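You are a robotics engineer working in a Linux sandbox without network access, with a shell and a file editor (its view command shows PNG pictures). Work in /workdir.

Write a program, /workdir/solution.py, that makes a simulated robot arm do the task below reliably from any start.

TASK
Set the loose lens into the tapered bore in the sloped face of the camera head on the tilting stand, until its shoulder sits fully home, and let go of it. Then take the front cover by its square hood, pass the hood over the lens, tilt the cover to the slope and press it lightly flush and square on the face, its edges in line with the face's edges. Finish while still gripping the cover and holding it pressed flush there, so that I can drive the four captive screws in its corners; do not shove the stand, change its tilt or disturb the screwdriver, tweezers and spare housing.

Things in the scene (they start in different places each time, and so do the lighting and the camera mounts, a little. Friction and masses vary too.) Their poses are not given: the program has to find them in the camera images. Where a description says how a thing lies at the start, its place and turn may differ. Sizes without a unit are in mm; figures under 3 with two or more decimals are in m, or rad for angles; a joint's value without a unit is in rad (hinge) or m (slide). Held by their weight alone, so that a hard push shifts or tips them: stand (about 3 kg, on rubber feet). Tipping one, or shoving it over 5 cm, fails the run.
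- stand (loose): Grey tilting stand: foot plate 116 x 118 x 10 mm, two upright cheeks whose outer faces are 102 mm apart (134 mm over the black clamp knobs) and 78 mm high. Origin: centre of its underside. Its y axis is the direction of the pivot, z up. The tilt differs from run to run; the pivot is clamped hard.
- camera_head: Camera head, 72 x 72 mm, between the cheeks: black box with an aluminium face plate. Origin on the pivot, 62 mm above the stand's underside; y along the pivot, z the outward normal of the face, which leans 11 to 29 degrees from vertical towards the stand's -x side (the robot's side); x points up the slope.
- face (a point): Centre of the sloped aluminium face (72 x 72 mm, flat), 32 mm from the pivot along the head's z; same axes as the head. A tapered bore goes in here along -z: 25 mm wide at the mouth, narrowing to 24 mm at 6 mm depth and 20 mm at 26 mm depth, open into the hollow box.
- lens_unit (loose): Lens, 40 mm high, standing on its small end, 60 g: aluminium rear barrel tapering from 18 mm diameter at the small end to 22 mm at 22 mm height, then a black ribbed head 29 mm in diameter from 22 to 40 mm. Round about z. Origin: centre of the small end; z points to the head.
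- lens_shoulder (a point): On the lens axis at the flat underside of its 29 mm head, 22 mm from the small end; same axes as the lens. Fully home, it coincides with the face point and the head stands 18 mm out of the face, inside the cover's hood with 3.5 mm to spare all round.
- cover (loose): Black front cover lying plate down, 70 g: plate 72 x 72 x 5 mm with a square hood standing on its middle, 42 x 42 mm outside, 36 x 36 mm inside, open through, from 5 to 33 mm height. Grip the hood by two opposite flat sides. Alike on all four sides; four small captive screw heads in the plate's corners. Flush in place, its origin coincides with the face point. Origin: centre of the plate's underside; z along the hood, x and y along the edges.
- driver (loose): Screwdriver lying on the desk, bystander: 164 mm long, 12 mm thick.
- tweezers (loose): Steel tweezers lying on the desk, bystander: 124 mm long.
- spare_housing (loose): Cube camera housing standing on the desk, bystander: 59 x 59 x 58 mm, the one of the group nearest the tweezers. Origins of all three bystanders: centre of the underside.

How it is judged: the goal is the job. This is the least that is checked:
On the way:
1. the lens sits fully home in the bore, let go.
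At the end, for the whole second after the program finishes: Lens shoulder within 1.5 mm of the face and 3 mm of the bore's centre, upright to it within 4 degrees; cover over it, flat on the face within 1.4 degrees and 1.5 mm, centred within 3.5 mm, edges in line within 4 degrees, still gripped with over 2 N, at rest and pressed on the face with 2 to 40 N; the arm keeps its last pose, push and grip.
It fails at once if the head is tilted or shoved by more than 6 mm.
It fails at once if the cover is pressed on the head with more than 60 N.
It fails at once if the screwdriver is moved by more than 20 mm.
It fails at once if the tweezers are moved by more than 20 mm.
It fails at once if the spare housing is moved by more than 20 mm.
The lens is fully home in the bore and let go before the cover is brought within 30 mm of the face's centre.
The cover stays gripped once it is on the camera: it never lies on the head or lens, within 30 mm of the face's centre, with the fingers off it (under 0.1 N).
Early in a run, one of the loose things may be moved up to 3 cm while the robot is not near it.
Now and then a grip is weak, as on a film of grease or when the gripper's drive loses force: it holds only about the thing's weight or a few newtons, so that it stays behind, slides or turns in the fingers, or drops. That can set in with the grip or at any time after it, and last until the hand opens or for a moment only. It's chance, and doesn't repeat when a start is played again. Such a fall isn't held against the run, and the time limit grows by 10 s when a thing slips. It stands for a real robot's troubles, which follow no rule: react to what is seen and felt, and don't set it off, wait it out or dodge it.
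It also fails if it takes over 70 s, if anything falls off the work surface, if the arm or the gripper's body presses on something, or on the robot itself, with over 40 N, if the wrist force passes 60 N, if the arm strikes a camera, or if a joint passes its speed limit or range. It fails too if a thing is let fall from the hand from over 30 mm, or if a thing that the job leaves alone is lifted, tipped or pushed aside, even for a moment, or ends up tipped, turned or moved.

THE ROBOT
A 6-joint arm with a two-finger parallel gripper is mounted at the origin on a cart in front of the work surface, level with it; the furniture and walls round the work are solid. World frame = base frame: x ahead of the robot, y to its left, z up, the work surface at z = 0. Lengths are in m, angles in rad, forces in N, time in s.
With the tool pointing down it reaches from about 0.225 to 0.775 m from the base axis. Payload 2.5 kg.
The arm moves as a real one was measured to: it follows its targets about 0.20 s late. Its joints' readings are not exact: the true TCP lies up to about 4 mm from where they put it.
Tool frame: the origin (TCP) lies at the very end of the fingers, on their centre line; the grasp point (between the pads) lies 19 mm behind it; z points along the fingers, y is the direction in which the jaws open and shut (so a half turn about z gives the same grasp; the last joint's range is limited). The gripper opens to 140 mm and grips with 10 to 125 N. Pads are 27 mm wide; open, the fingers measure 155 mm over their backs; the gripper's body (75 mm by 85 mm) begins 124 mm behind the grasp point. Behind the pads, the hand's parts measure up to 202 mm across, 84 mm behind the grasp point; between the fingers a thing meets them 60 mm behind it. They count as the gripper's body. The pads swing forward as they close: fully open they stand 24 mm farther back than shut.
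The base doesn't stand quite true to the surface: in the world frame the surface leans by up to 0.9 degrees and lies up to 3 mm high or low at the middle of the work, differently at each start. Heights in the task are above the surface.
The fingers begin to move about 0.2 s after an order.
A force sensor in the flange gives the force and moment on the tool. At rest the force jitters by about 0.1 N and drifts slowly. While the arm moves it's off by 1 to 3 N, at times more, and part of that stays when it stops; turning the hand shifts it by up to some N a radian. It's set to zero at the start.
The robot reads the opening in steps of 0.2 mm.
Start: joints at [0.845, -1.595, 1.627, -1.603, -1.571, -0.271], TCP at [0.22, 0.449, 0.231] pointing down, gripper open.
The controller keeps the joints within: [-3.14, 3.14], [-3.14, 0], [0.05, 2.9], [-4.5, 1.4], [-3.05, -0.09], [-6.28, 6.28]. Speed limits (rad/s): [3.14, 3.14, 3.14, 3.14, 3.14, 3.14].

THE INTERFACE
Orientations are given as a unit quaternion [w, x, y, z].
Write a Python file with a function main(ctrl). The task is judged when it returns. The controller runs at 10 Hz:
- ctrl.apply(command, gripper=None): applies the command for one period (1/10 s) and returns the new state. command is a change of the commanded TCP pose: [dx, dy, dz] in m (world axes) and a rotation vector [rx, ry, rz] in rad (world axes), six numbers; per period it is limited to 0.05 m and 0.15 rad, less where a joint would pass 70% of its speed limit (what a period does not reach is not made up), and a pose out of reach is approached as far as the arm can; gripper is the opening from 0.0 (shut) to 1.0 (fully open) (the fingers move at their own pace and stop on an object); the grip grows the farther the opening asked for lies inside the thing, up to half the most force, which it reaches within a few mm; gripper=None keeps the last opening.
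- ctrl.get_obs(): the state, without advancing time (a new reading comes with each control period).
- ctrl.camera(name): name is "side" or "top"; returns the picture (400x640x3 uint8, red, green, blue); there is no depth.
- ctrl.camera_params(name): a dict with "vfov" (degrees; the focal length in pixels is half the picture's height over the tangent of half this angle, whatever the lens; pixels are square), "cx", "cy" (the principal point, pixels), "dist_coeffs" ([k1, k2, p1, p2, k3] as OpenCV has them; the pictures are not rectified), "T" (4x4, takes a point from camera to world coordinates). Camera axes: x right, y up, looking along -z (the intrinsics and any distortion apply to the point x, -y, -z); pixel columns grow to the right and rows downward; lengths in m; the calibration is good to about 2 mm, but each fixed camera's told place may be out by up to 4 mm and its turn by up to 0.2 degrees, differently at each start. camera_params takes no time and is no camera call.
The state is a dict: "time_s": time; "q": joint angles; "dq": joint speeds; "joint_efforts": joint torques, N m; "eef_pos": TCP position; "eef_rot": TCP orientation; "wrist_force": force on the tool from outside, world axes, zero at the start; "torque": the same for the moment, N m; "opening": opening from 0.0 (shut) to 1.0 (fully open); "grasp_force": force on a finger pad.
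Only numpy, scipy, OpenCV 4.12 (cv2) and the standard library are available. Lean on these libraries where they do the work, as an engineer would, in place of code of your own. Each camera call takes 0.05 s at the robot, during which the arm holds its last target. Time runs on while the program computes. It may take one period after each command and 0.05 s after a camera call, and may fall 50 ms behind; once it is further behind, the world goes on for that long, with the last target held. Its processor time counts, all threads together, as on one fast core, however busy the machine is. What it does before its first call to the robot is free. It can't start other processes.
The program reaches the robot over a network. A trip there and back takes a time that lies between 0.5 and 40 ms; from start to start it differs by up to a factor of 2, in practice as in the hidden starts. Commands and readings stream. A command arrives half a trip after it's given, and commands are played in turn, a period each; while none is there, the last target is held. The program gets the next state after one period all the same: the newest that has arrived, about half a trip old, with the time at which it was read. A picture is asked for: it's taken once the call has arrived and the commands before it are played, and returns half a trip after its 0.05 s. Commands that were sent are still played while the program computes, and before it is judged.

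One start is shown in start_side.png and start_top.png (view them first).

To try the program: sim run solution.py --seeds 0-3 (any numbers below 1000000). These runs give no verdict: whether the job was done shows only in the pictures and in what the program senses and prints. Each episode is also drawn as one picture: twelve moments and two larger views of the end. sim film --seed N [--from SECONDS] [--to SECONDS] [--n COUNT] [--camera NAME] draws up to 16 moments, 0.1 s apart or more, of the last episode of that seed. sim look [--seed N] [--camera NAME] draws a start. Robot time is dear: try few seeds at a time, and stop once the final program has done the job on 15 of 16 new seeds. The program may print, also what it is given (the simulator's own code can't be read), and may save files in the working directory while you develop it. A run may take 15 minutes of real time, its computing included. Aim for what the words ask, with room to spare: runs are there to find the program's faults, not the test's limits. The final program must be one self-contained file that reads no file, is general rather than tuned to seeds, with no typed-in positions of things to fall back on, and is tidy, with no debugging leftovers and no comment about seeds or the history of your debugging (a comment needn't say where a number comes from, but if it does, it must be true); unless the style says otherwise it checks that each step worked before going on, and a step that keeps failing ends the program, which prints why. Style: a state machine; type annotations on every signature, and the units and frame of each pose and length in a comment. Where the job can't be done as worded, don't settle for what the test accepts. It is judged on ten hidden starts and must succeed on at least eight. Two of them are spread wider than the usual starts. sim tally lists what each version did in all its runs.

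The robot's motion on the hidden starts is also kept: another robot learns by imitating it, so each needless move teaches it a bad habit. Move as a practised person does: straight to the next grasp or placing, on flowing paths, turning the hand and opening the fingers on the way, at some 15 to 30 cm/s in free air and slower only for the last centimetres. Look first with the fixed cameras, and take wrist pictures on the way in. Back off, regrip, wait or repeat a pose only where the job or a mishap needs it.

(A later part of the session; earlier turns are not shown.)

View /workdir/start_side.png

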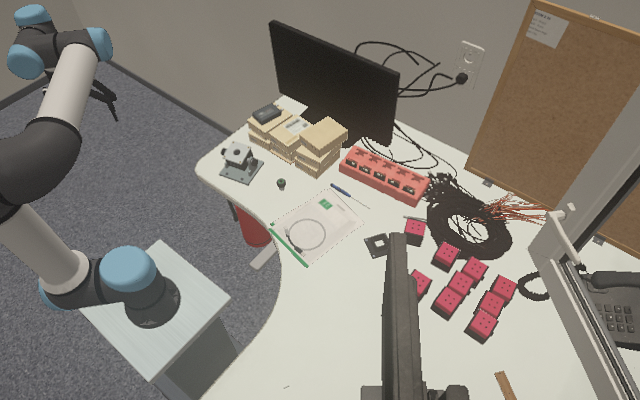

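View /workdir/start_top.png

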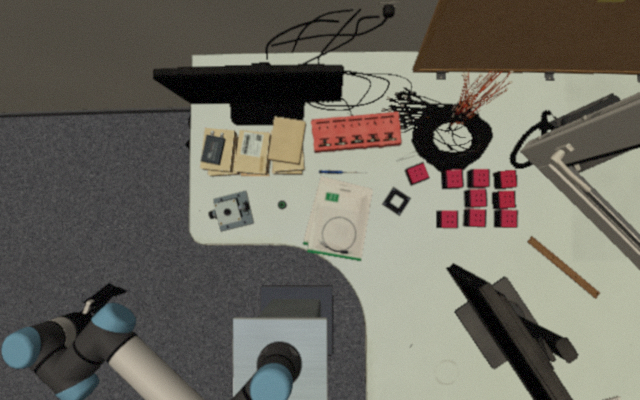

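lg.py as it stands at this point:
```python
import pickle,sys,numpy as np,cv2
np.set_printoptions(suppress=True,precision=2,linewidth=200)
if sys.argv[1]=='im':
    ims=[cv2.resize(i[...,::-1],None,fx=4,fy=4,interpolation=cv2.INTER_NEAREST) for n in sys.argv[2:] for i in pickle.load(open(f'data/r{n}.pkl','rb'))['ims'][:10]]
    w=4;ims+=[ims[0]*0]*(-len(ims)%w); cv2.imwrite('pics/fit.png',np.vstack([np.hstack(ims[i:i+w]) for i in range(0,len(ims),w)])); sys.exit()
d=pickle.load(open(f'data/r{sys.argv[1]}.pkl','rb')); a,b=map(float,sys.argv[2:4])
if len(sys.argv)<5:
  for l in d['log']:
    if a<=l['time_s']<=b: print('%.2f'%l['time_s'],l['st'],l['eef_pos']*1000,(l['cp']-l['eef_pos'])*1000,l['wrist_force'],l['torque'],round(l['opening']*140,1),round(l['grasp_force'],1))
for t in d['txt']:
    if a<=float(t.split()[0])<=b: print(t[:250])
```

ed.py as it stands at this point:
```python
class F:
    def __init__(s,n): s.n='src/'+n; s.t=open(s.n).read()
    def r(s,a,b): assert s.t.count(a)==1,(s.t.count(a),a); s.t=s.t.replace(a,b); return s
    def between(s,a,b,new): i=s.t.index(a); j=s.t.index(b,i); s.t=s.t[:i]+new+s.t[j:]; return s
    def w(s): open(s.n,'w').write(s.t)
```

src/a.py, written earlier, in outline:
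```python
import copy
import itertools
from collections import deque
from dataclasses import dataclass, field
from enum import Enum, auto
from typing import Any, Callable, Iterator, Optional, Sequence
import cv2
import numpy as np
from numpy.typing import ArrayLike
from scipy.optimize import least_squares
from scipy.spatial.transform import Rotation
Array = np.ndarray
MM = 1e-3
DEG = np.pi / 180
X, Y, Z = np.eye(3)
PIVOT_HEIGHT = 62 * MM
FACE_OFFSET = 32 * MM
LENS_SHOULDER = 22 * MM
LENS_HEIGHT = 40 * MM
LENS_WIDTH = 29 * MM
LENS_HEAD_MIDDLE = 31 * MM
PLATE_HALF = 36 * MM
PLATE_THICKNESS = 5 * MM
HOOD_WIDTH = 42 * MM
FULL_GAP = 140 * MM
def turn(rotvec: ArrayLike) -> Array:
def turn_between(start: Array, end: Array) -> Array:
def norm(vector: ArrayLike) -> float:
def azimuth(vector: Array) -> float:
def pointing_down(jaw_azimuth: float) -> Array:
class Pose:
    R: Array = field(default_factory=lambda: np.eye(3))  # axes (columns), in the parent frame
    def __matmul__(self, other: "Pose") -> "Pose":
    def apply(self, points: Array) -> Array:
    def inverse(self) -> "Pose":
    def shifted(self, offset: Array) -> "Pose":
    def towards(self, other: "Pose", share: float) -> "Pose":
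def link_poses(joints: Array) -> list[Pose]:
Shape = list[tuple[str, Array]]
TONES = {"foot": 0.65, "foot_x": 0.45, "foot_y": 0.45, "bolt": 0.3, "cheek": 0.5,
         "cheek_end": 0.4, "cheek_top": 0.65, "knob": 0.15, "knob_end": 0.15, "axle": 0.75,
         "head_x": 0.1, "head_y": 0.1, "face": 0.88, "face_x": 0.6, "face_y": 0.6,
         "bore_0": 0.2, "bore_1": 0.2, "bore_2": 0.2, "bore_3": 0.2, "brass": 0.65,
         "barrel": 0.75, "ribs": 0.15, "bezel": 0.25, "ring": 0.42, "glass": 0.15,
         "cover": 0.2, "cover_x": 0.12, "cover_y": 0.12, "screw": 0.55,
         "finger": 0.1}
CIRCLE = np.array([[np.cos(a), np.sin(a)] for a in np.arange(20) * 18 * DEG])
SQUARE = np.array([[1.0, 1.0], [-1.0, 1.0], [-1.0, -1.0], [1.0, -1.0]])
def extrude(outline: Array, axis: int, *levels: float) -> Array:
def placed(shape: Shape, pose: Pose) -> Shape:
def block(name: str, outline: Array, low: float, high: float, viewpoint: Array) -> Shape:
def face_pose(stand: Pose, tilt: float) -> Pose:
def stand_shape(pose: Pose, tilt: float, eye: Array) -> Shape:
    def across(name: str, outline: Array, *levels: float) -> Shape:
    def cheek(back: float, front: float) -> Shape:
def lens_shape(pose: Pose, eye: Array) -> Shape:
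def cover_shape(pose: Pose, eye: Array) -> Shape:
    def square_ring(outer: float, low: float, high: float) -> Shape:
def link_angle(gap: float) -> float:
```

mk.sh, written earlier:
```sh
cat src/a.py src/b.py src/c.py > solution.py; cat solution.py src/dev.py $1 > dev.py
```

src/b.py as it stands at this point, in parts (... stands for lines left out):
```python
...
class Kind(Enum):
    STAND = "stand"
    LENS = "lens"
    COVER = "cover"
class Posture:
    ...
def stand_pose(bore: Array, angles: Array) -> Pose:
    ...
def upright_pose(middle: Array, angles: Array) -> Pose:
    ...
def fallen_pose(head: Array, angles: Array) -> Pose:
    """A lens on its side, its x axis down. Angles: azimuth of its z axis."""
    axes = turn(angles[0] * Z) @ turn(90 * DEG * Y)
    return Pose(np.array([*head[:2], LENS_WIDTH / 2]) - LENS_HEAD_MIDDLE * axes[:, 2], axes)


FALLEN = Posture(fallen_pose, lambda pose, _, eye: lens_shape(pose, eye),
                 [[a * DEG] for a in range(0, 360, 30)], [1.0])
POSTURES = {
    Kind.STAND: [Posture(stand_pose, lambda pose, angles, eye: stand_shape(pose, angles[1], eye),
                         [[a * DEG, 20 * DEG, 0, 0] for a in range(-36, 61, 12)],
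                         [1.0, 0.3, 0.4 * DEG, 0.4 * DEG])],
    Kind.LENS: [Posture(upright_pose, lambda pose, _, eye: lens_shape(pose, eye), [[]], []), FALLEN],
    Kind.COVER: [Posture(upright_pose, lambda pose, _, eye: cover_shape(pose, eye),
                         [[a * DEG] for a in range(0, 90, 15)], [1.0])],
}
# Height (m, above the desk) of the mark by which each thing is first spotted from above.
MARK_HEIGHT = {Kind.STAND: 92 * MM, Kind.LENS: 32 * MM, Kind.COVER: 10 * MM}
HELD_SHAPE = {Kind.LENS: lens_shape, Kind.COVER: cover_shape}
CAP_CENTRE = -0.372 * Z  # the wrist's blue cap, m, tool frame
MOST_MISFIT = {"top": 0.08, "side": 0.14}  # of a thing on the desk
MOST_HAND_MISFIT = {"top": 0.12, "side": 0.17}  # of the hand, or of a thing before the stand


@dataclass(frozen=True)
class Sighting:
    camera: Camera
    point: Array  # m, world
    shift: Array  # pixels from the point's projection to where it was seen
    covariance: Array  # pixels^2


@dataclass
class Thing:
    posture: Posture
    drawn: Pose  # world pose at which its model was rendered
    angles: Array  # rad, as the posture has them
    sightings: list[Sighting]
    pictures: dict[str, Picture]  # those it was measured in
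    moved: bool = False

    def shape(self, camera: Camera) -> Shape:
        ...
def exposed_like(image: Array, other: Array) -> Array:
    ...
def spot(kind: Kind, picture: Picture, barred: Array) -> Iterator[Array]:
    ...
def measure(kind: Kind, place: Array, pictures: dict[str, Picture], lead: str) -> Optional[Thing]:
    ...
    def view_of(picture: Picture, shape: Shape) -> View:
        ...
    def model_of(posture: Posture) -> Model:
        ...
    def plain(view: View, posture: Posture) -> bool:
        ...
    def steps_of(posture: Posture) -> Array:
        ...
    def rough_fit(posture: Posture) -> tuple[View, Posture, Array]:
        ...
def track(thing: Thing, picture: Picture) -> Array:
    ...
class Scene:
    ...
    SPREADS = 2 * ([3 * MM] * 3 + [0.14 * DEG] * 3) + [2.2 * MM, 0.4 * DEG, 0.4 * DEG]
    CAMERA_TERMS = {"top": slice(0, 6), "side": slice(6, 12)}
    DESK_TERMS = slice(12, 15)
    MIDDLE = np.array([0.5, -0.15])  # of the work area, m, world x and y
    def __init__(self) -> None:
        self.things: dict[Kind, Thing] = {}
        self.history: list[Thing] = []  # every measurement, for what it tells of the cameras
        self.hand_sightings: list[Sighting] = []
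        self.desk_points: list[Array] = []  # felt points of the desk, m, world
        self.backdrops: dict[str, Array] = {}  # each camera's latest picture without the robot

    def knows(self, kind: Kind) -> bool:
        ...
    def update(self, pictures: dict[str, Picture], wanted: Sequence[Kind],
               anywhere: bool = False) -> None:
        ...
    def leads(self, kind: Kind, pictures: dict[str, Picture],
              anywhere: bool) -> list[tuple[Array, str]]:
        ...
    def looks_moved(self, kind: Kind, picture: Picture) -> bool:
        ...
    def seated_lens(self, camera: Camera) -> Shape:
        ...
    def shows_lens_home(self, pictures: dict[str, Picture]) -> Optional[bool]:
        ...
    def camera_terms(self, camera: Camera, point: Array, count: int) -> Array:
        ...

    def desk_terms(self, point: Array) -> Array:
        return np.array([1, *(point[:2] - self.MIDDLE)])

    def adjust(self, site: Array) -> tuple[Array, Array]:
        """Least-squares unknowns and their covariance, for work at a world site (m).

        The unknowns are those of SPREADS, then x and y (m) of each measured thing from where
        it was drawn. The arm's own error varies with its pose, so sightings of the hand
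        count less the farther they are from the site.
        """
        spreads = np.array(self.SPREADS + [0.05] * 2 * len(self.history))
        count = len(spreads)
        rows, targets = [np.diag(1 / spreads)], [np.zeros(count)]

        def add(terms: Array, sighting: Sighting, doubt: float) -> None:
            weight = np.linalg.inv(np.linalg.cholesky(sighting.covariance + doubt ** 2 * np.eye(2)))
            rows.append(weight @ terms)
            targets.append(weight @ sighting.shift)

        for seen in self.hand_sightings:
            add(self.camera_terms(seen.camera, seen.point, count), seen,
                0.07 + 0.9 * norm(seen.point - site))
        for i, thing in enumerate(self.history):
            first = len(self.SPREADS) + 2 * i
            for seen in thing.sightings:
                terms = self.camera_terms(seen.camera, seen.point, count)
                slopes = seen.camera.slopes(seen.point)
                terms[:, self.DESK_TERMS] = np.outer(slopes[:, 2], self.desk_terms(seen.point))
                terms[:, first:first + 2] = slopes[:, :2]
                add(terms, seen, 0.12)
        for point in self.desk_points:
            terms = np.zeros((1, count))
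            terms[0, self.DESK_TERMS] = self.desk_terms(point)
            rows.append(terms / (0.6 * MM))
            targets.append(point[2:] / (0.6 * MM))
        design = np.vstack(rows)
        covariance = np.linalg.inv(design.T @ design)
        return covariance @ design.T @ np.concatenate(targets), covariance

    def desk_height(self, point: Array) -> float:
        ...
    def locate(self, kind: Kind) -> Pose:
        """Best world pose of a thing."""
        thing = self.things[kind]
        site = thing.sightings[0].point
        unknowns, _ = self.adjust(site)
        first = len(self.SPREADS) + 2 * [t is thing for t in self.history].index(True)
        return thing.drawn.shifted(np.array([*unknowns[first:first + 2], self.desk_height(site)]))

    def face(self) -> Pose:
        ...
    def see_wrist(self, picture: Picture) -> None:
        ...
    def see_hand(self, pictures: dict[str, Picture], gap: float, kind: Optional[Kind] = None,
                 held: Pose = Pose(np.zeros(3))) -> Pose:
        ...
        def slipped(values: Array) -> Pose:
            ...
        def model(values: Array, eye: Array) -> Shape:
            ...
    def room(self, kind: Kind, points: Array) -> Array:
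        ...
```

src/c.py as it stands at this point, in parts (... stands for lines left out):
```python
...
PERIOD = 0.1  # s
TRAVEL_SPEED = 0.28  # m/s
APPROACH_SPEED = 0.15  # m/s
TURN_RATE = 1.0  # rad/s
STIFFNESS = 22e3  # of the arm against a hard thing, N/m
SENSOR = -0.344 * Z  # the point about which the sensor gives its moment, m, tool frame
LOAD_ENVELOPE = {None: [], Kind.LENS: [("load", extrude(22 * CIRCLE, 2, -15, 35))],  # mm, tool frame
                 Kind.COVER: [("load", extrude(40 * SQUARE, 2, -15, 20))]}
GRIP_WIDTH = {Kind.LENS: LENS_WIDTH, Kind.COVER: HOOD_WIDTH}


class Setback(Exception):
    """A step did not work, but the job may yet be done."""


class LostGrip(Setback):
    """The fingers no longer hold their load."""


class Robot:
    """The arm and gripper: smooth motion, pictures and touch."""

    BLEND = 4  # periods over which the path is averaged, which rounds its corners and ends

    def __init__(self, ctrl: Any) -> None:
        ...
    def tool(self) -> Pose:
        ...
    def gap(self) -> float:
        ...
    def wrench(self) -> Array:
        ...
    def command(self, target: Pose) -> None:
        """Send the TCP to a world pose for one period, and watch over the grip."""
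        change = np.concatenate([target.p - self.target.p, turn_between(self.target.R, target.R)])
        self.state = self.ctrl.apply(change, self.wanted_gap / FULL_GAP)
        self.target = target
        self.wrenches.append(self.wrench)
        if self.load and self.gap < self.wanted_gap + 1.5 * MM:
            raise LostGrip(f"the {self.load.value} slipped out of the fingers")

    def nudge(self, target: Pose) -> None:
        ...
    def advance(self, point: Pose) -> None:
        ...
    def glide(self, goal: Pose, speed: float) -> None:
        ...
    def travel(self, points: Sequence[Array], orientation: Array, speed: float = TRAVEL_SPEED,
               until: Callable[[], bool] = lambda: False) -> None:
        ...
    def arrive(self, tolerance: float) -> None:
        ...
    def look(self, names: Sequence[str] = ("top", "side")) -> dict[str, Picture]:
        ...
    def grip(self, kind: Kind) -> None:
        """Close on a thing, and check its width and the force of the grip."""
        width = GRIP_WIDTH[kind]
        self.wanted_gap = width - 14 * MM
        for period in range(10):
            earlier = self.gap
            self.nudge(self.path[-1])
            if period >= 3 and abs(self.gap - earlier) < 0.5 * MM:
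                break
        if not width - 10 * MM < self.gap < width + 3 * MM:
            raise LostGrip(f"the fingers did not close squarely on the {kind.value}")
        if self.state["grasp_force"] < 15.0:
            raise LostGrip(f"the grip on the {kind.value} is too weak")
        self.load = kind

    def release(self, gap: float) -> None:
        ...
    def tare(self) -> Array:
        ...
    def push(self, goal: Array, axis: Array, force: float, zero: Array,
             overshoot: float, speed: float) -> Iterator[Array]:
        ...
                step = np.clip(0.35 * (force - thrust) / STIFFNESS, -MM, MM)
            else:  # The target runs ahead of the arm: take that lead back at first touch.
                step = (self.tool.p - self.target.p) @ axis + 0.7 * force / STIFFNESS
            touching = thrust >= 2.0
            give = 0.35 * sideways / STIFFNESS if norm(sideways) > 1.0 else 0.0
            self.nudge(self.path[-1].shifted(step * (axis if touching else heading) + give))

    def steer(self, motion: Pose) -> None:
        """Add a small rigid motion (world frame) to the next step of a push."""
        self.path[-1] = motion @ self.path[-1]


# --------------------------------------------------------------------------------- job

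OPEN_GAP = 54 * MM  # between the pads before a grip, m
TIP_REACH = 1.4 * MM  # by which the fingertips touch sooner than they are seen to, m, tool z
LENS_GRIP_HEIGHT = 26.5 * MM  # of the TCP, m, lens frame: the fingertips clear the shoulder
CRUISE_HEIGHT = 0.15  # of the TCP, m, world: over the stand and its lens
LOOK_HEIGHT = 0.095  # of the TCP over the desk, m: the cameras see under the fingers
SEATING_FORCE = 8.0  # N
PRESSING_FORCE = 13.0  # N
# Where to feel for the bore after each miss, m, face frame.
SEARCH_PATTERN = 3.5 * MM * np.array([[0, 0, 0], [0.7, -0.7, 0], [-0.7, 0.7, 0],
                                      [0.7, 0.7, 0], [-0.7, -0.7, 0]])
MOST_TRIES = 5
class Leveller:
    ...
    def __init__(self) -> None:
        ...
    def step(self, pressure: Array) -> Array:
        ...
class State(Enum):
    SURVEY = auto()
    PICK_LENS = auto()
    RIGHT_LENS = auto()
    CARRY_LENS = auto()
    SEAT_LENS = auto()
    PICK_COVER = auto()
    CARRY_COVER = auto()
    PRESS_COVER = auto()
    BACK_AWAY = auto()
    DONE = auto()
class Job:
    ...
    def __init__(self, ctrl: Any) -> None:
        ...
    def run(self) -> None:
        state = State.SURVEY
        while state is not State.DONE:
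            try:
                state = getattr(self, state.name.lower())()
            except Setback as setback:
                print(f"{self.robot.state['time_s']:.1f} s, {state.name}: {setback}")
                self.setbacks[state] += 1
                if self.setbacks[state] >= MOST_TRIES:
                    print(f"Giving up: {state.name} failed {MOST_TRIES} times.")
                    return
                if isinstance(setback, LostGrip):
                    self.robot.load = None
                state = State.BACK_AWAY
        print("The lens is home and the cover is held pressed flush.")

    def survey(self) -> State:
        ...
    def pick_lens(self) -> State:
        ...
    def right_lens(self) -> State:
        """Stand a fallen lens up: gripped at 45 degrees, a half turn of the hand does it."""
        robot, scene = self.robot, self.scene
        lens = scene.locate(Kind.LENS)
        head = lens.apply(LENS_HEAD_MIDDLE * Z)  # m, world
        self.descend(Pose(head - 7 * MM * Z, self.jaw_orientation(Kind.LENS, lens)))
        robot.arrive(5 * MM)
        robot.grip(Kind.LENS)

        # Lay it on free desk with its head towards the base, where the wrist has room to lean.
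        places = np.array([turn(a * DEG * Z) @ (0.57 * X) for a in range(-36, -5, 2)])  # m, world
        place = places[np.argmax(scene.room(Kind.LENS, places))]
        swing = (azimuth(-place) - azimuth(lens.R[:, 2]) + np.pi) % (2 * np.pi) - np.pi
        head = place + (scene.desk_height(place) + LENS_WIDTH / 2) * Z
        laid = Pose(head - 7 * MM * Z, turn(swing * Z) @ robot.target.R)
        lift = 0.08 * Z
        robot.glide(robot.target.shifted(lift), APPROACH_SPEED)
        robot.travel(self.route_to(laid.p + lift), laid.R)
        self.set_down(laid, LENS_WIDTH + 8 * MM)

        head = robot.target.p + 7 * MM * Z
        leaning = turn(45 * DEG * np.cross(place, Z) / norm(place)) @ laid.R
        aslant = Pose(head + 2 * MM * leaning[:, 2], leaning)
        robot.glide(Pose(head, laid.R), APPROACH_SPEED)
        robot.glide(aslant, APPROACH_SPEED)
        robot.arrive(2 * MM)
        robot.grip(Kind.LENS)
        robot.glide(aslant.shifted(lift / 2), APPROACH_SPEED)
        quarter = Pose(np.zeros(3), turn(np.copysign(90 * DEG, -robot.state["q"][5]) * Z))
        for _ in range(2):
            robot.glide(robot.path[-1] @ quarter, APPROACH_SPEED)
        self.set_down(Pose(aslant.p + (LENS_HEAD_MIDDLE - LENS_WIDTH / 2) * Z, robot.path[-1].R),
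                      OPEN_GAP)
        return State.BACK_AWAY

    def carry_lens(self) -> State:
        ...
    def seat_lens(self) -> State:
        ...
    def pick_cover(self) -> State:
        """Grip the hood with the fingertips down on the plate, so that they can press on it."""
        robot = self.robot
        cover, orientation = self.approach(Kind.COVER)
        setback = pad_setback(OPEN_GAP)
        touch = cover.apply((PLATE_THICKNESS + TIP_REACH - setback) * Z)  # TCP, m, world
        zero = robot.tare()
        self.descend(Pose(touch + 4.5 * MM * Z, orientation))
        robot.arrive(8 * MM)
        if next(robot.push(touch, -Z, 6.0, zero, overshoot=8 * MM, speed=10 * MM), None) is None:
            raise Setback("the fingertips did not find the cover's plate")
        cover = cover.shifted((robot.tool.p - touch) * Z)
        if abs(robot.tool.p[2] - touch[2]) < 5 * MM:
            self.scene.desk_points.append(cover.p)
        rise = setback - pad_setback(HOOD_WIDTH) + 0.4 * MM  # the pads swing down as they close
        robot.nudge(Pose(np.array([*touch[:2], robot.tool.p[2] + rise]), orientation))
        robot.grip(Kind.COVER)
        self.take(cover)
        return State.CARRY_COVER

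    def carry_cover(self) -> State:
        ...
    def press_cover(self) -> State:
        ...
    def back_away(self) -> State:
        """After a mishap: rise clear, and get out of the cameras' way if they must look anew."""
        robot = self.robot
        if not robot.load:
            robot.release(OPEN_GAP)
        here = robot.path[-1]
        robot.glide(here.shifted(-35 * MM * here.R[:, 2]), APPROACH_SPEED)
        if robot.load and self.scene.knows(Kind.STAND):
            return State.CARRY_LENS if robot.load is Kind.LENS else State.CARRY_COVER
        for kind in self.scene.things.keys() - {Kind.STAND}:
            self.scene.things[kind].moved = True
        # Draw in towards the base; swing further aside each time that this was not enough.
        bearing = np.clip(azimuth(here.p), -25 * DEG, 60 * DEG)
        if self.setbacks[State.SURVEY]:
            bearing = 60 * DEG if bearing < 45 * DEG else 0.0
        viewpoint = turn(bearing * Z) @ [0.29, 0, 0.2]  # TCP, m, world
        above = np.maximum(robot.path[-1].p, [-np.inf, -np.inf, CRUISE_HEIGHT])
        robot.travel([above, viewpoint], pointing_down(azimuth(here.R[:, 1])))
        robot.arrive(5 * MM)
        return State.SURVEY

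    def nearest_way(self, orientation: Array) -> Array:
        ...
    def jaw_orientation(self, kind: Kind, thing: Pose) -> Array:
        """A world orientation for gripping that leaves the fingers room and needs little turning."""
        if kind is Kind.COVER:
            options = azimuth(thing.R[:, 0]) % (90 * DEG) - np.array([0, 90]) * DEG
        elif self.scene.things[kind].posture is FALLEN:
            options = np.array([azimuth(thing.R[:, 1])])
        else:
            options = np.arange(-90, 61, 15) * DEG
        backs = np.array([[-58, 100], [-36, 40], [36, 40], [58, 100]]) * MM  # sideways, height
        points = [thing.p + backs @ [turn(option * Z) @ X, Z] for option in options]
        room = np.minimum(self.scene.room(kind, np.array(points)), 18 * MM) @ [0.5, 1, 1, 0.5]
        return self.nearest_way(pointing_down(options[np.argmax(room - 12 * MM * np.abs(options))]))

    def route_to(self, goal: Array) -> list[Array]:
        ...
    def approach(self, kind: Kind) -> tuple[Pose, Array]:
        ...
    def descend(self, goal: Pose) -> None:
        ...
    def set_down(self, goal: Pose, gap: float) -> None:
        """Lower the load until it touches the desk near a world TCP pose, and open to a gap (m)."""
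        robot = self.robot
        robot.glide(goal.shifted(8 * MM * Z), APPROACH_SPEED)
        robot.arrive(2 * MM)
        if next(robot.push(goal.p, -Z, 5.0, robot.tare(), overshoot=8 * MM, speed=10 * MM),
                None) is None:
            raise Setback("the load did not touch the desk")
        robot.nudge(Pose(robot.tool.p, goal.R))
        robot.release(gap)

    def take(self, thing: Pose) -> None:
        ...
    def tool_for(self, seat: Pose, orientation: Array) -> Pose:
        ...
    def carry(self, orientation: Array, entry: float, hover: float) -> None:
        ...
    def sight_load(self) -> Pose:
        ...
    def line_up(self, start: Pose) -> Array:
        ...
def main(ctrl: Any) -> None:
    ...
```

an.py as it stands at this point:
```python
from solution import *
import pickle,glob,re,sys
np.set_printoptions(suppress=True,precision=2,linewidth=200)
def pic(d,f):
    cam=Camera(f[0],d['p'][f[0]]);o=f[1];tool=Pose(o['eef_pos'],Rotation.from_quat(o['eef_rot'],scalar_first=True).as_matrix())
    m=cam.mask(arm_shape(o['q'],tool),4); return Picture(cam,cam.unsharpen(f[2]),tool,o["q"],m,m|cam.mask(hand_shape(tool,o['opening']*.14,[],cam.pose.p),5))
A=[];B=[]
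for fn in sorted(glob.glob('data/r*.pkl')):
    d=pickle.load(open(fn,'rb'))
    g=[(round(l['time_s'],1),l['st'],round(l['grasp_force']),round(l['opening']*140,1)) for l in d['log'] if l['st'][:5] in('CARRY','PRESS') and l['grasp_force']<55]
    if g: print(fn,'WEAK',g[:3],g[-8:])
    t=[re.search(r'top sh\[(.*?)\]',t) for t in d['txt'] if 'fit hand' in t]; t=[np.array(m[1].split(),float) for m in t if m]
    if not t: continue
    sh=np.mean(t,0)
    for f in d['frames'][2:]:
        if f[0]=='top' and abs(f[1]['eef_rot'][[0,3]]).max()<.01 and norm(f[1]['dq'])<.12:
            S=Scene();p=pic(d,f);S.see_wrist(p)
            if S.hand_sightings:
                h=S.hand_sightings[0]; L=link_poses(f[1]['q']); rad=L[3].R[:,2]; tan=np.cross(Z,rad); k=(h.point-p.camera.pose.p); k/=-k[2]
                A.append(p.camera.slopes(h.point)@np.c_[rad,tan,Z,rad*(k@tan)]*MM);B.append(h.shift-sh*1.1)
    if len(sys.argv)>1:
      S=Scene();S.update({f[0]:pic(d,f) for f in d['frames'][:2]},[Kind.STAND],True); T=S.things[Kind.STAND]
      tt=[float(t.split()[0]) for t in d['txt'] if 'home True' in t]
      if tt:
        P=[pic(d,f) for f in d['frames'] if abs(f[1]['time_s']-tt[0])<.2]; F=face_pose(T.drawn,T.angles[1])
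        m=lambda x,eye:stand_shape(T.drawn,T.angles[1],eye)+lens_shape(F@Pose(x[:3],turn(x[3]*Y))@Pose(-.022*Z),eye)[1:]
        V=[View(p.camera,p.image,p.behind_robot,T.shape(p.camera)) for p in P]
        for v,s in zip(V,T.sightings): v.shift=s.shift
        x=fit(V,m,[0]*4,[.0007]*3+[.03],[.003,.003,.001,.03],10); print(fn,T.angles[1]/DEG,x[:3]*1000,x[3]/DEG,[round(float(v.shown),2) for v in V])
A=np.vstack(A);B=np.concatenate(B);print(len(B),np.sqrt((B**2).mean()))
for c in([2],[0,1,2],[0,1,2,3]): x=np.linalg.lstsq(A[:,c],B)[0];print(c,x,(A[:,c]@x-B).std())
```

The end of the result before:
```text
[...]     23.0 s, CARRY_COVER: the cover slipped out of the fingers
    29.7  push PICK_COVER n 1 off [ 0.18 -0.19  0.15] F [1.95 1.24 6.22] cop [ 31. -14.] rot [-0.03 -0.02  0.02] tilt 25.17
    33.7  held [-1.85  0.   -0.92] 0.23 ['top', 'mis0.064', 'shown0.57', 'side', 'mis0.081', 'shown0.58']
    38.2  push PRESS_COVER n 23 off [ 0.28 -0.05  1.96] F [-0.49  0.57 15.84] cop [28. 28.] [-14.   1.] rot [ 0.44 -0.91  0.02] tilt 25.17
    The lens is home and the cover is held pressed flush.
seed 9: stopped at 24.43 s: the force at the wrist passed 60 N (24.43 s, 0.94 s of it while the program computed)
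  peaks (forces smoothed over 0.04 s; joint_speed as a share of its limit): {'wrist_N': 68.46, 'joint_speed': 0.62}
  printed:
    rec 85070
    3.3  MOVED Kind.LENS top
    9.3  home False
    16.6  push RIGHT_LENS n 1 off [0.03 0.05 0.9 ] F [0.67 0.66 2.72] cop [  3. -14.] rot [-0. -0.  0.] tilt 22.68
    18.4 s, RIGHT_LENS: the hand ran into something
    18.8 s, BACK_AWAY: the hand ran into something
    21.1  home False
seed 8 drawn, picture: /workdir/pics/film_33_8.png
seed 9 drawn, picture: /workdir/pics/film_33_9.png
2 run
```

```bash
cd /workdir; python3 lg.py 85070 17.2 19.2 | cut -c1-150; python3 lg.py 85070 21 25 t | cut -c1-150; python3 lg.py 62965 22.2 23.2 | cut -c1-150;python3 lg.py 62965 35 39 t | cut -c1-100; python3 -c "
import pickle
for l in pickle.load(open('data/r85070.pkl','rb'))['log']:
  if 18<l['time_s']<18.5: print(l['q'].round(2))"; sim film --seed 9 --from 17.5 --to 24.4 --n 6; cp $(ls -t pics/part_9* | head -1) pics/ex.png
```

View /workdir/pics/ex.png

```text
17.28 RIGHT_LENS [ 483.36 -302.41   11.09] [0.17 0.33 3.15] [-5.24 -5.45 -2.93] [-0.9   0.2   0.12] 37.0 1.3
17.38 RIGHT_LENS [ 483.61 -302.57   12.54] [0.03 0.42 3.32] [-5.19 -5.22 -2.67] [-0.82  0.19  0.08] 37.0 1.2
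17.48 RIGHT_LENS [ 483.98 -302.83   13.83] [-0.18  0.59  1.85] [-5.49 -4.25 -0.67] [-0.51  0.34  0.07] 37.0 0.9
17.58 RIGHT_LENS [ 484.6  -303.33   14.28] [-0.66  0.99  1.23] [-4.97 -3.93  1.71] [-0.22  0.24  0.05] 37.0 0.6
17.68 RIGHT_LENS [ 485.19 -303.79   13.98] [-1.1   1.36  1.35] [-4.67 -4.09  1.83] [-0.22  0.28  0.02] 37.0 0.7
17.78 RIGHT_LENS [ 485.67 -304.42   13.46] [-1.43  1.89  1.69] [-5.18 -4.68  3.15] [-0.34  0.34 -0.08] 37.0 1.1
17.88 RIGHT_LENS [ 486.17 -305.14   12.93] [-1.78  2.52  2.05] [-5.36 -4.9   3.96] [-0.58  0.29 -0.25] 37.0 1.7
17.98 RIGHT_LENS [ 486.59 -305.9    12.56] [-2.09  3.21  2.28] [-4.87 -6.13  6.51] [-1.15 -0.14 -0.54] 37.0 2.9
18.08 RIGHT_LENS [ 486.75 -306.3    13.18] [-2.17  3.56  1.57] [ -2.81 -10.2    9.44] [-2.17 -1.4  -0.95] 37.0 4.7
18.18 RIGHT_LENS [ 486.67 -306.29   14.59] [-2.05  3.53  0.12] [  3.92 -14.62   9.91] [-3.43 -3.09 -1.44] 37.0 6.8
18.28 RIGHT_LENS [ 486.18 -306.07   15.8 ] [-1.56  3.32 -1.09] [  6.49 -19.69   7.2 ] [-4.36 -3.25 -2.23] 37.0 8.7
18.38 RIGHT_LENS [ 485.69 -306.04   16.51] [ 1.67 -3.62  0.6 ] [  7.64 -20.42   5.54] [-4.32 -3.23 -2.28] 37.0 8.7
18.48 BACK_AWAY [ 486.34 -307.2    16.63] [ 1.03 -2.46  0.48] [-4.31 -5.05  5.17] [-0.55 -0.1  -0.42] 37.0 2.3
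18.58 BACK_AWAY [ 486.82 -308.31   16.55] [ 0.55 -1.35  0.56] [-5.28 -1.93  0.14] [0.68 1.12 0.09] 37.0 0.0
18.68 BACK_AWAY [ 484.81 -312.43   16.58] [2.56 2.77 0.53] [-18.29 -33.69 -12.42] [-5.78  6.47 -6.93] 52.9 12.9
18.78 BACK_AWAY [ 484.62 -313.14   16.55] [-1.63 -2.64 -1.2 ] [-17.82 -25.98  -8.74] [-4.4   5.92 -5.59] 53.5 10.6
18.88 BACK_AWAY [ 484.01 -314.24   16.32] [-2.7  -0.45  1.15] [-10.78 -13.06  -2.7 ] [-1.79  3.   -2.51] 53.7 5.1
18.98 BACK_AWAY [ 482.76 -314.51   16.82] [-4.79  2.    4.9 ] [-3.64 -7.15 -1.71] [-0.38  1.05 -0.73] 53.9 1.9
19.08 BACK_AWAY [ 480.43 -313.66   19.18] [-7.48  4.41  8.92] [-4.58 -4.4  -0.65] [ 0.23  1.05 -0.23] 53.9 0.8
19.18 BACK_AWAY [ 476.75 -311.59   23.69] [-8.82  5.6  17.63] [-5.63 -3.62 -0.64] [ 0.53  1.18 -0.06] 53.9 0.3
18.4 BACK_AWAY
18.8 BACK_AWAY
21.0 SURVEY
21.1  fit home [] top sh[ 0.96 -1.34] ex[0.2  0.54] d5.00 sd[0.24 0.24] mis0.213 shown1.00
21.1  home False
21.1  fit  [] top sh[-0.2   0.37] ex[0. 0.] d5.00 sd[0.09 0.09] mis0.105 shown1.00
21.1  fit  [2404.08] top sh[0.38 0.25] ex[0. 0.] d5.00 sd[0.05 0.04] mis0.046 shown1.00
21.1  fit  [] side sh[-2.18  1.39] ex[0. 0.] d5.00 sd[0.05 0.05] mis0.126 shown1.00
21.1  fit  [2372.61] top sh[0.43 0.23] ex[0. 0.] d5.00 sd[0.05 0.05] mis0.048 shown1.00 side sh[-2.34  1.39] ex[0. 0.] d5.00 sd[0.05 0.05] mis0.122 sh
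21.1  fit  [1206.41] top sh[-0.2   0.36] ex[0. 0.] d5.00 sd[0.02 0.02] mis0.041 shown1.00
21.1  fit  [] side sh[-2.59  1.75] ex[0. 0.] d5.00 sd[0.02 0.01] mis0.064 shown1.00
21.1  fit  [1207.97] top sh[-0.2   0.37] ex[0. 0.] d5.00 sd[0.02 0.02] mis0.042 shown1.00 side sh[-2.58  1.74] ex[0. 0.] d5.00 sd[0.02 0.01] mis0.061 
21.1 PICK_LENS
23.2  cap [array([ 0.32, -1.32])]
23.2  fit hand [1.29] side sh[-2.21  0.69] ex[-2.1   0.76] d0.26 sd[0.02 0.04] mis0.061 shown0.33
23.2 RIGHT_LENS
24.4 things ('stand', array([509.14, 211.37,   0.  ]), array([16.42, 23.56, -0.56,  0.75])) ('lens', array([ 508.73, -321.65,   14.5 ]), array([135.94
22.29 PICK_COVER [ 460.68 -408.65    7.54] [-0.21  0.28 -0.12] [ 0.69 -0.54  1.9 ] [-0.09 -0.15  0.  ] 39.6 63.7
22.39 PICK_COVER [ 460.59 -408.59    7.53] [-0.13  0.22 -0.12] [ 0.45 -0.2   1.1 ] [-0.1  -0.11  0.01] 39.6 64.0
22.49 CARRY_COVER [ 460.52 -408.45    7.57] [-0.05  0.08  3.34] [ 0.3  -0.2  -0.79] [-0.05 -0.04  0.  ] 39.6 63.8
22.59 CARRY_COVER [ 460.39 -408.27    8.84] [ 0.07 -0.09 12.44] [ 0.49 -0.05 -1.52] [-0.02 -0.01  0.01] 41.8 5.9
22.69 CARRY_COVER [ 460.36 -408.21   14.07] [ 0.09  0.82 23.46] [ 0.24  0.15 -1.52] [-0.03 -0.02 -0.  ] 41.8 4.0
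22.79 CARRY_COVER [ 460.4  -407.75   24.44] [-0.07  8.21 29.34] [ 0.82 -1.24 -1.37] [-0.09 -0.03  0.01] 41.8 3.2
22.89 CARRY_COVER [ 460.52 -404.45   38.36] [-0.41 19.63 28.18] [ 0.58 -0.97 -1.04] [-0.14 -0.    0.  ] 34.6 0.0
22.99 CARRY_COVER [ 460.45 -395.94   52.45] [-0.67 32.69 19.97] [ 0.79 -0.71 -0.74] [-0.15  0.03  0.01] 28.1 0.0
23.09 BACK_AWAY [ 460.4  -381.28   63.29] [-0.93 38.62  9.13] [ 0.09 -0.93  0.45] [-0.08  0.07 -0.  ] 28.1 0.0
23.19 BACK_AWAY [ 460.17 -362.94   69.09] [-0.92 34.01  3.33] [ 0.31 -0.13  0.22] [0.02 0.11 0.02] 28.1 0.0
22.4 CARRY_COVER
23.0 BACK_AWAY
35.9   bear [ 0.29 -0.04  2.38] [-2.28 -0.71 13.18] [23. 30.] [-0.01 -0.06  0.01]
36.0   bear [ 0.48 -0.02  2.41] [-1.89 -0.49 11.03] [28. 28.] [-0.01 -0.09  0.01]
36.1   bear [ 0.42 -0.06  2.49] [-0.28 -0.49  7.67] [15. 33.] [ 0.01 -0.1   0.01]
36.3   bear [ 0.43 -0.06  2.4 ] [-0.65  0.08  8.67] [32.  7.] [ 0.23 -0.18  0.01]
36.4   bear [ 0.47 -0.06  2.35] [-1.9   0.05 11.23] [34. 10.] [ 0.31 -0.16  0.01]
36.5   bear [ 0.51 -0.08  2.3 ] [-2.92  0.31 13.37] [35.  3.] [ 0.26 -0.18  0.01]
36.6   bear [ 0.5  -0.01  2.27] [-3.37 -0.04 14.7 ] [33. 10.] [ 0.2  -0.22  0.02]
36.7   bear [ 0.48 -0.04  2.23] [-3.31 -0.25 14.92] [31. 15.] [ 0.17 -0.27  0.02]
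36.8   bear [ 0.5  -0.05  2.22] [-2.8  -0.19 14.12] [30. 18.] [ 0.17 -0.33  0.02]
36.9   bear [ 0.44 -0.07  2.14] [-2.11 -0.13 13.32] [27. 12.] [ 0.18 -0.43  0.02]
37.0   bear [ 0.41 -0.05  2.08] [-1.62 -0.34 12.78] [26. 17.] [ 0.2  -0.57  0.02]
37.1   bear [ 0.41 -0.09  2.03] [-1.53 -0.2  12.67] [27. 15.] [ 0.22 -0.73  0.02]
37.2   bear [ 0.39 -0.09  1.98] [-1.39  0.04 16.45] [-20.  10.] [ 0.25 -0.9   0.01]
37.3   bear [ 0.35 -0.09  1.96] [-2.25  0.09 20.27] [-31.  10.] [ 0.27 -1.06  0.02]
37.4   bear [ 0.33 -0.08  1.93] [-2.79  0.16 20.86] [-28.  10.] [ 0.29 -1.04  0.02]
37.5   bear [ 0.37 -0.08  1.97] [-2.47 -0.1  19.14] [-21.  14.] [ 0.31 -0.96  0.02]
37.6   bear [ 0.29 -0.12  1.95] [-1.7   0.14 16.01] [-6.  9.] [ 0.33 -0.88  0.01]
37.7   bear [ 0.3  -0.05  2.01] [-0.79  0.2  12.25] [16.  8.] [ 0.35 -0.83  0.02]
37.8   bear [ 0.27 -0.05  2.02] [0.05 0.06 9.98] [33. 15.] [ 0.37 -0.8   0.02]
37.9   bear [ 0.34 -0.09  2.06] [0.56 0.   9.39] [37. 16.] [ 0.39 -0.8   0.01]
38.0   bear [ 0.3  -0.06  2.05] [ 0.54  0.45 10.48] [17.  1.] [ 0.41 -0.82  0.01]
38.1   bear [ 0.32 -0.07  2.02] [-0.17  0.33 13.46] [2. 6.] [ 0.43 -0.87  0.02]
38.2   bear [ 0.28 -0.05  1.96] [-0.49  0.57 15.84] [-14.   1.] [ 0.44 -0.91  0.02]
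38.2  push PRESS_COVER n 23 off [ 0.28 -0.05  1.96] F [-0.49  0.57 15.84] cop [28. 28.] [-14.   1.] 
38.2 things ('stand', array([491.82, 218.86,   0.  ]), array([16.77, 25.57, -0.29,  0.34])) ('lens',
[-0.93 -1.38  2.47 -3.26 -1.35 -0.3 ]
[-0.95 -1.34  2.52 -3.42 -1.32 -0.31]
[-0.97 -1.31  2.55 -3.53 -1.3  -0.31]
[-0.97 -1.29  2.57 -3.58 -1.29 -0.31]
[-0.97 -1.29  2.56 -3.57 -1.29 -0.31]
picture: /workdir/pics/part_1_9.png
ls: cannot access 'pics/part_9*': No such file or directory
cp: missing destination file operand after 'pics/ex.png'
Try 'cp --help' for more information.
```

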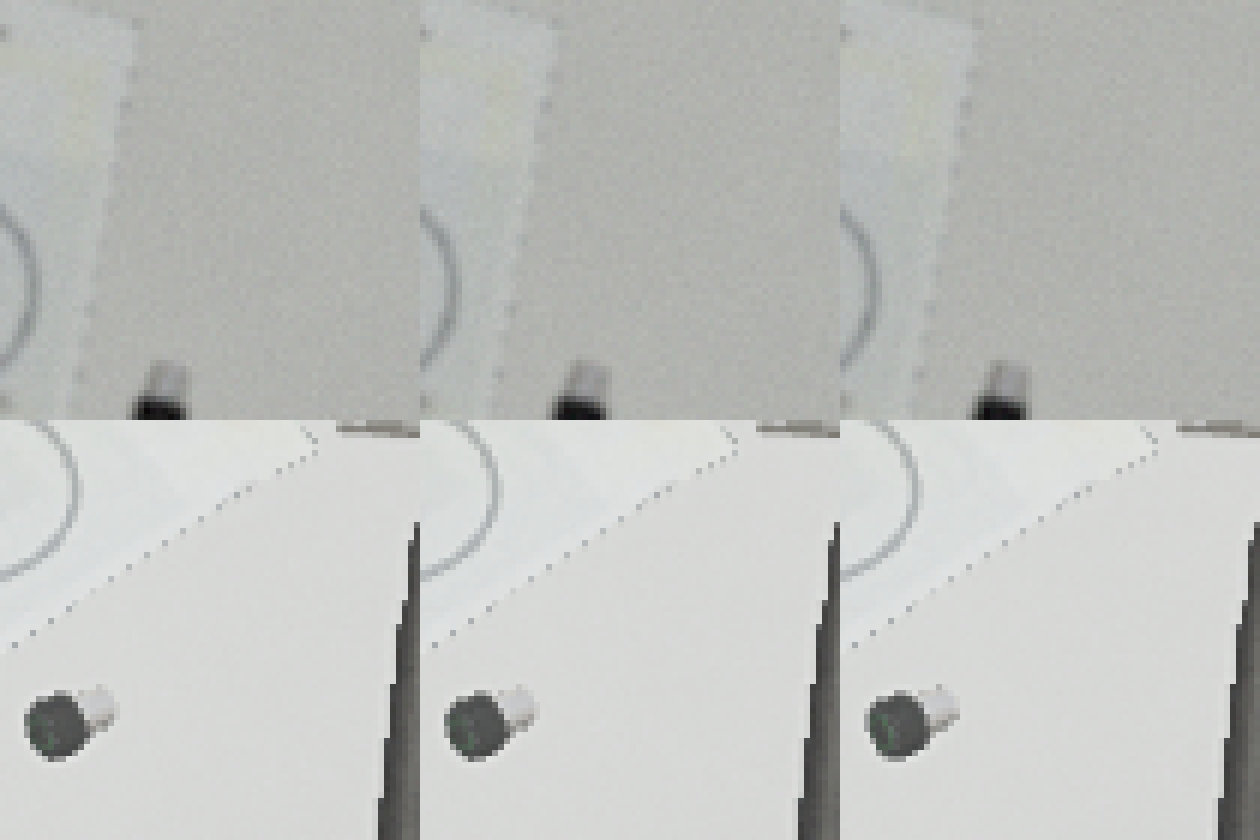

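```bash
cd /workdir; export OMP_NUM_THREADS=1 OPENBLAS_NUM_THREADS=1; python3 - <<'E'
from ed import F
b=F('b.py')
b.r("    moved: bool = False\n","    moved: bool = False\n    dropped: bool = False  # if so, it may lie on top of some low clutter\n")
b.r("        self.hand_sightings: list","        self.dropped: set[Kind] = set()\n        self.hand_sightings: list")
b.r("                if thing:\n","                if thing:\n                    thing.dropped = kind in self.dropped\n")
b.r("then x and y (m) of each measured thing from where\n        it was drawn.","then each measured thing's offset (m, world axes) from\n        where it was drawn.")
b.r("where it was drawn. The arm's own error varies with its pose, so sightings of the hand\n        count less","where it was drawn. The arm's own error varies with its pose, so sightings of the\n        hand count less")
b.r("np.array(self.SPREADS + [0.05] * 2 * len(self.history))","np.concatenate([self.SPREADS] + [[0.05, 0.05, (12 if t.dropped else 0.1) * MM]\n                                                   for t in self.history])")
b.r("len(self.SPREADS) + 2 * i","len(self.SPREADS) + 3 * i").r("terms[:, first:first + 2] = slopes[:, :2]","terms[:, first:first + 3] = slopes")
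b.r("len(self.SPREADS) + 2 * [","len(self.SPREADS) + 3 * [").r("[*unknowns[first:first + 2], self.desk_height(site)]","unknowns[first:first + 3] + self.desk_height(site) * Z")
b.t=b.t[:b.t.index("    def room(")]+'''    def room(self, kind: Kind, points: Array, contrast: float) -> Array:
        """Distance (m) from world points (m) to the nearest edge seen from above, this thing apart.

        Edges count from a contrast, the relative change of brightness per pixel.
        """
        thing = self.things[kind]
        camera = thing.pictures["top"].camera
        brightness = cv2.GaussianBlur(np.log(self.backdrops["top"] + np.float32(20)), (7, 7), 1.2)
        slope = np.hypot(cv2.Sobel(brightness, -1, 1, 0), cv2.Sobel(brightness, -1, 0, 1)) / 8
        bare = (slope.max(2) < contrast) | camera.mask(thing.shape(camera), 5)
        distance = cv2.distanceTransform(np.uint8(bare), cv2.DIST_L2, 5)
        pixels = np.clip(camera.project(points).round(), 0, np.array(camera.SIZE[::-1]) - 1)
        columns, rows = np.moveaxis(pixels.astype(int), -1, 0)
        return distance[rows, columns] * camera.pose.p[2] / camera.focal


'''
b.w()
c=F('c.py')
c.r("np.minimum(self.scene.room(kind, np.array(points)), 18 * MM) @ [0.5, 1, 1, 0.5]\n        merit = room -","np.minimum(self.scene.room(kind, np.array(points), contrast=0.05), 14 * MM)\n        merit = 4 * room.mean(1) -")
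c.r("np.array([[-58, 100], [-36, 40], [36, 40], [58, 100]]) * MM  # sideways, height","MM * np.array([[side * out, up] for side in (-1, 1)  # of the fingers, from the thing\n                               for out, up in ((34, 30), (42, 60), (58, 100))])")
c.r('''    """The fingers no longer hold their load."""
''','''    """The fingers do not hold the thing, which may now lie anywhere."""

    def __init__(self, kind: Kind, why: str) -> None:
        super().__init__(f"the {kind.value} {why}")
        self.kind = kind
''')
c.r('f"the {self.load.value} slipped out of the fingers"','self.load, "slipped out of the fingers"')
c.r('f"the fingers did not close squarely on the {kind.value}"','kind, "is not squarely between the fingers"')
c.r('f"the grip on the {kind.value} stays weak"','kind, "cannot be gripped firmly"')
c.r("                    self.robot.load = None\n","                    self.robot.load = None\n                    self.scene.dropped.add(setback.kind)\n")
c.between("        # Draw in towards the base","        viewpoint =",'''        # Drawing in towards the base clears the top camera's view; swinging left clears both.
        bearing = np.clip(azimuth(here.p), -25 * DEG, 55 * DEG)
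        if self.scene.dropped or self.setbacks[State.SURVEY] or bearing > 0:
            bearing = 55 * DEG
''')
c.r('''        self.descend(Pose(head - 7 * MM * Z, self.jaw_orientation(Kind.LENS, lens)))
        robot.arrive(5 * MM)
''','''        self.descend(Pose(head + 10 * MM * Z, self.jaw_orientation(Kind.LENS, lens)))
        robot.arrive(3 * MM)
        if robot.touch_down(head - 7 * MM * Z, robot.tare(), overshoot=0.0):
            robot.nudge(robot.tool.shifted(4 * MM * Z))
''')
c.r("range(-36, -5, 2)","range(-42, 1)").r("scene.room(Kind.LENS, places)","scene.room(Kind.LENS, places, contrast=0.009)")
c.r("LENS_WIDTH + 8 * MM)","LENS_WIDTH + 10 * MM)")
c.r("        head = robot.target.p + 7 * MM * Z\n","        head = robot.target.p + depth * Z\n")
c.r("laid = Pose(head - 7 * MM * Z,","laid = Pose(head - depth * Z,")
c.r("\n        # Lay it on free desk","        depth = head[2] - robot.tool.p[2]  # of the TCP under the lens's axis, m\n\n        # Lay it on free desk")
c.r('''        robot.glide(Pose(head, laid.R), APPROACH_SPEED)
        robot.glide(aslant, APPROACH_SPEED)
''','''        robot.glide(Pose(head + 8 * MM * Z, laid.R), APPROACH_SPEED)
        robot.glide(aslant.shifted(8 * MM * Z), APPROACH_SPEED)
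        robot.glide(aslant, 20 * MM)
''')
c.r("head + 2 * MM * leaning","head + MM * leaning")
c.between("        robot.glide(goal.shifted(8 * MM","            raise Setback(\"the load did",'''        robot.glide(goal.shifted(DROP_MARGIN * Z), APPROACH_SPEED)
        robot.arrive(3 * MM)
        if not robot.touch_down(goal.p, robot.tare(), overshoot=10 * MM):
''')
c.r("        self.descend(Pose(touch + 7 * MM * Z, orientation))","        dropped = self.scene.things[Kind.COVER].dropped\n        self.descend(Pose(touch + (DROP_MARGIN if dropped else 6 * MM) * Z, orientation))")
c.r("if next(robot.push(touch, -Z, 6.0, zero, overshoot=8 * MM, speed=12 * MM), None) is None:","if not robot.touch_down(touch, zero, overshoot=10 * MM):")
c.r("if abs(robot.tool.p[2] - touch[2]) < 5 * MM:","if not dropped and abs(robot.tool.p[2] - touch[2]) < 5 * MM:")
c.r("    def steer(",'''    def touch_down(self, goal: Array, zero: Array, overshoot: float) -> bool:
        """Feel downwards to a TCP goal (m, world), or an overshoot (m) past it; whether it touched."""
        return next(self.push(goal, -Z, 6.0, zero, overshoot=overshoot, speed=12 * MM), None) is not None

    def steer(''')
c.r("LOOK_HEIGHT = ","DROP_MARGIN = 20 * MM  # to feel through, m, world z, where the height is in doubt\nLOOK_HEIGHT = ")
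c.w()
E
cat > src/aft.py <<'E'
def AFTER(job):
    R=job.robot;S=job.scene
    if R.load is not Kind.COVER: return
    F,z,h=REC['push']; f=[]
    for i in range(4): R.nudge(R.target); f.append((R.wrench-z)[:3]@F.R[:,2])
    T=S.things[Kind.STAND]; FD=face_pose(T.drawn,T.angles[1]); P=R.look(); tool=R.tool.shifted(FD.p-F.p)
    m=lambda x,eye:stand_shape(T.drawn,T.angles[1],eye)+hand_shape(tool.shifted(FD.R@x[:3]),R.gap,cover_shape(FD@Pose(x[:3],turn(x[3]*Z)),eye),eye)
    V=[]
    for s in T.sightings:
        p=P[s.camera.name]; v=View(p.camera,p.image,p.behind_arm|p.camera.mask(S.seated_lens(p.camera)[1:],3),T.shape(p.camera)); v.shift=v.expected=s.shift; v.doubt=.3; V.append(v)
    x=fit(V,m,[0]*4,[.0007]*3+[.02],[.004,.004,.0003,.05],8)
    print('END F',np.array(f),'grip',round(R.state['grasp_force']),'cover',x[:3]*1000,'yaw',round(x[3]/DEG,2),'standshift',*[v.shift-v.expected for v in V])
E
sh mk.sh "src/tip.py src/aft.py"; python3 - <<'E'
exec(open('an.py').read().split("A=[]")[0])
for fn in sorted(glob.glob('data/r*.pkl')):
    d=pickle.load(open(fn,'rb'));S=Scene();S.update({f[0]:pic(d,f) for f in d['frames'][:2]},[Kind.STAND,Kind.LENS],True)
    import time;t=time.time()
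    print((S.room(Kind.LENS,np.array([turn(a*DEG*Z)@(.57*X) for a in range(-42,1,2)]),.009)*1000).astype(int),time.time()-t)
E
sim run dev.py --seeds 9,6
```

```text
[90 73 57 38 19  0  3  0  9  6 13  0  0  0  0  0 10 30 28 23 23 19] 0.033727407455444336
[17  9  6 10 14  0  3  0 14 13  3  3  0  0  6  0 10 31 51 62 60 53] 0.02444291114807129
[90 71 54 37 19  3 14  0 16 21 12  0  0  0  3  3 22 43 43 40 48 54] 0.026505231857299805
[ 0  0  9 28 10  0  3  0  0  3  6  0  0  0  0  0 18 39 55 57 57 45] 0.03632950782775879
[42 61 49 30 16  0  9  0 13  6  7  0  0  0  6  9 28 45 49 49 48 49] 0.030789613723754883
[87 67 49 33 16  0  9  0 12 19 14  0  0  0  0  0  0  0  0  0  0  6] 0.02424454689025879
[86 70 52 33 16  0 13 25 21 24  9  0  0  0  6  0 19 40 56 52 43 39] 0.027744770050048828
[ 0  0  3 22 10  0  6  0  7  7  7  0  0  0  0  0 17 38 55 57 56 53] 0.034615278244018555
[ 0  0  0  0 18 10  0  0  0  3  7  0  0  0  0 16 29 38 56 57 57 57] 0.02885270118713379
[ 0  0  0  9 19  3  9  7  3  3 11  0  0  0  3  0 19 39 56 53 53 53] 0.024365901947021484
[91 75 55 36 16  3  9 21 18 18 16  0  0  0  6  0 16 36 57 60 58 47] 0.02511763572692871
[88 72 54 35 20  3 12 26 22 21 12  0  0  0  3  0 20 40 57 57 57 57] 0.035962820053100586
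seed 9: ran (53.35 s, 2.0 s of it while the program computed)
  peaks (forces smoothed over 0.04 s; joint_speed as a share of its limit): {'wrist_N': 20.89, 'joint_speed': 0.61}
  printed:
    rec 85070
    3.3  MOVED Kind.LENS top
    9.3  home False
    14.6  push RIGHT_LENS n 0 off [ 0.04 -0.    0.76] F [ 0.21 -0.02  0.55] cop rot [-0.01 -0.01 -0.  ] tilt 22.68
    19.3  push RIGHT_LENS n 1 off [ 0.08 -0.03  0.51] F [2.1  1.25 5.79] cop [-11.  -4.] rot [-0.02 -0.01  0.01] tilt 22.68
    27.5  push RIGHT_LENS n 1 off [ 0.22 -0.11  2.09] F [1.93 1.19 5.03] cop [-23.  14.] rot [-0.04 -0.02  0.03] tilt 22.68
    30.3  home False
    37.3  held [-0.91  0.    0.05] 0.02 ['top', 'mis0.064', 'shown0.52', 'side', 'mis0.053', 'shown0.30']
    40.4  push SEAT_LENS n 3 off [ 0.46  0.06 -1.28] F [-5.61  0.59 17.54] cop [13. -2.] [18. -5.] rot [-0.01 -0.07  0.02] tilt 22.68
    44.8  push PICK_COVER n 1 off [ 0.04  0.01 -0.01] F [1.08 0.42 4.45] cop [-18.   9.] rot [ 0. -0. -0.] tilt 22.68
    47.3  held [-0.21  0.   -0.04] -0.02 ['top', 'mis0.101', 'shown0.49', 'side', 'mis0.065', 'shown0.44']
    51.3  push PRESS_COVER n 17 off [ 0.54 -0.07  0.48] F [-1.36 -0.2  15.14] cop [ 33. -16.] [-8. -2.] rot [-0.27 -0.44  0.01] tilt 22.68
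    The lens is home and the cover is held pressed flush.
    END F [15.14 14.95 14.96 14.75] grip 64 cover [ 0.29  0.25 -0.76] yaw -0.16 standshift [-0.    0.03] [-0.07 -0.01]
seed 6: stopped at 70.00 s: out of time (70.0 s, 1.89 s of it while the program computed)
  peaks (forces smoothed over 0.04 s; joint_speed as a share of its limit): {'wrist_N': 36.49, 'joint_speed': 0.61}
  printed:
    rec 25833
    9.8  home False
    13.6 s, PICK_LENS: the lens is not squarely between the fingers
    17.8  home False
    24.5  push RIGHT_LENS n 0 off [-0.01  0.03  0.75] F [ 0.27 -0.59  0.22] cop rot [0.01 0.   0.  ] tilt 27.12
    31.1  push RIGHT_LENS n 1 off [-0.06  0.01 -1.94] F [2.62 3.57 9.02] cop [-10. -28.] rot [-0.    0.01  0.  ] tilt 27.12
    33.3 s, RIGHT_LENS: the hand ran into something
    37.3  home False
    43.9  push RIGHT_LENS n 0 off [-0.05  0.04  0.76] F [ 0.5   0.11 -0.12] cop rot [0.   0.01 0.  ] tilt 27.12
    47.8  push RIGHT_LENS n 1 off [ 0.02 -0.03  1.78] F [1.96 1.03 5.79] cop [6. 6.] rot [-0.01 -0.01  0.01] tilt 27.12
    55.6  push RIGHT_LENS n 1 off [ 0.27 -0.27  5.11] F [3.07 1.31 8.19] cop [-10.  28.] rot [-0.07 -0.05  0.06] tilt 27.12
    59.8  home False
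    68.2  held [ 0.32  0.   -1.04] -0.04 ['top', 'mis0.064', 'shown0.71', 'side', 'mis0.051', 'shown0.79']
    70.0  push SEAT_LENS n 0 off [-0.12  0.02  9.48] F [ 0.05 -0.06  0.15] cop rot [0.   0.01 0.01] tilt 27.12
seed 6 drawn, picture: /workdir/pics/film_35_6.png
seed 9 drawn, picture: /workdir/pics/film_35_9.png
2 run
```

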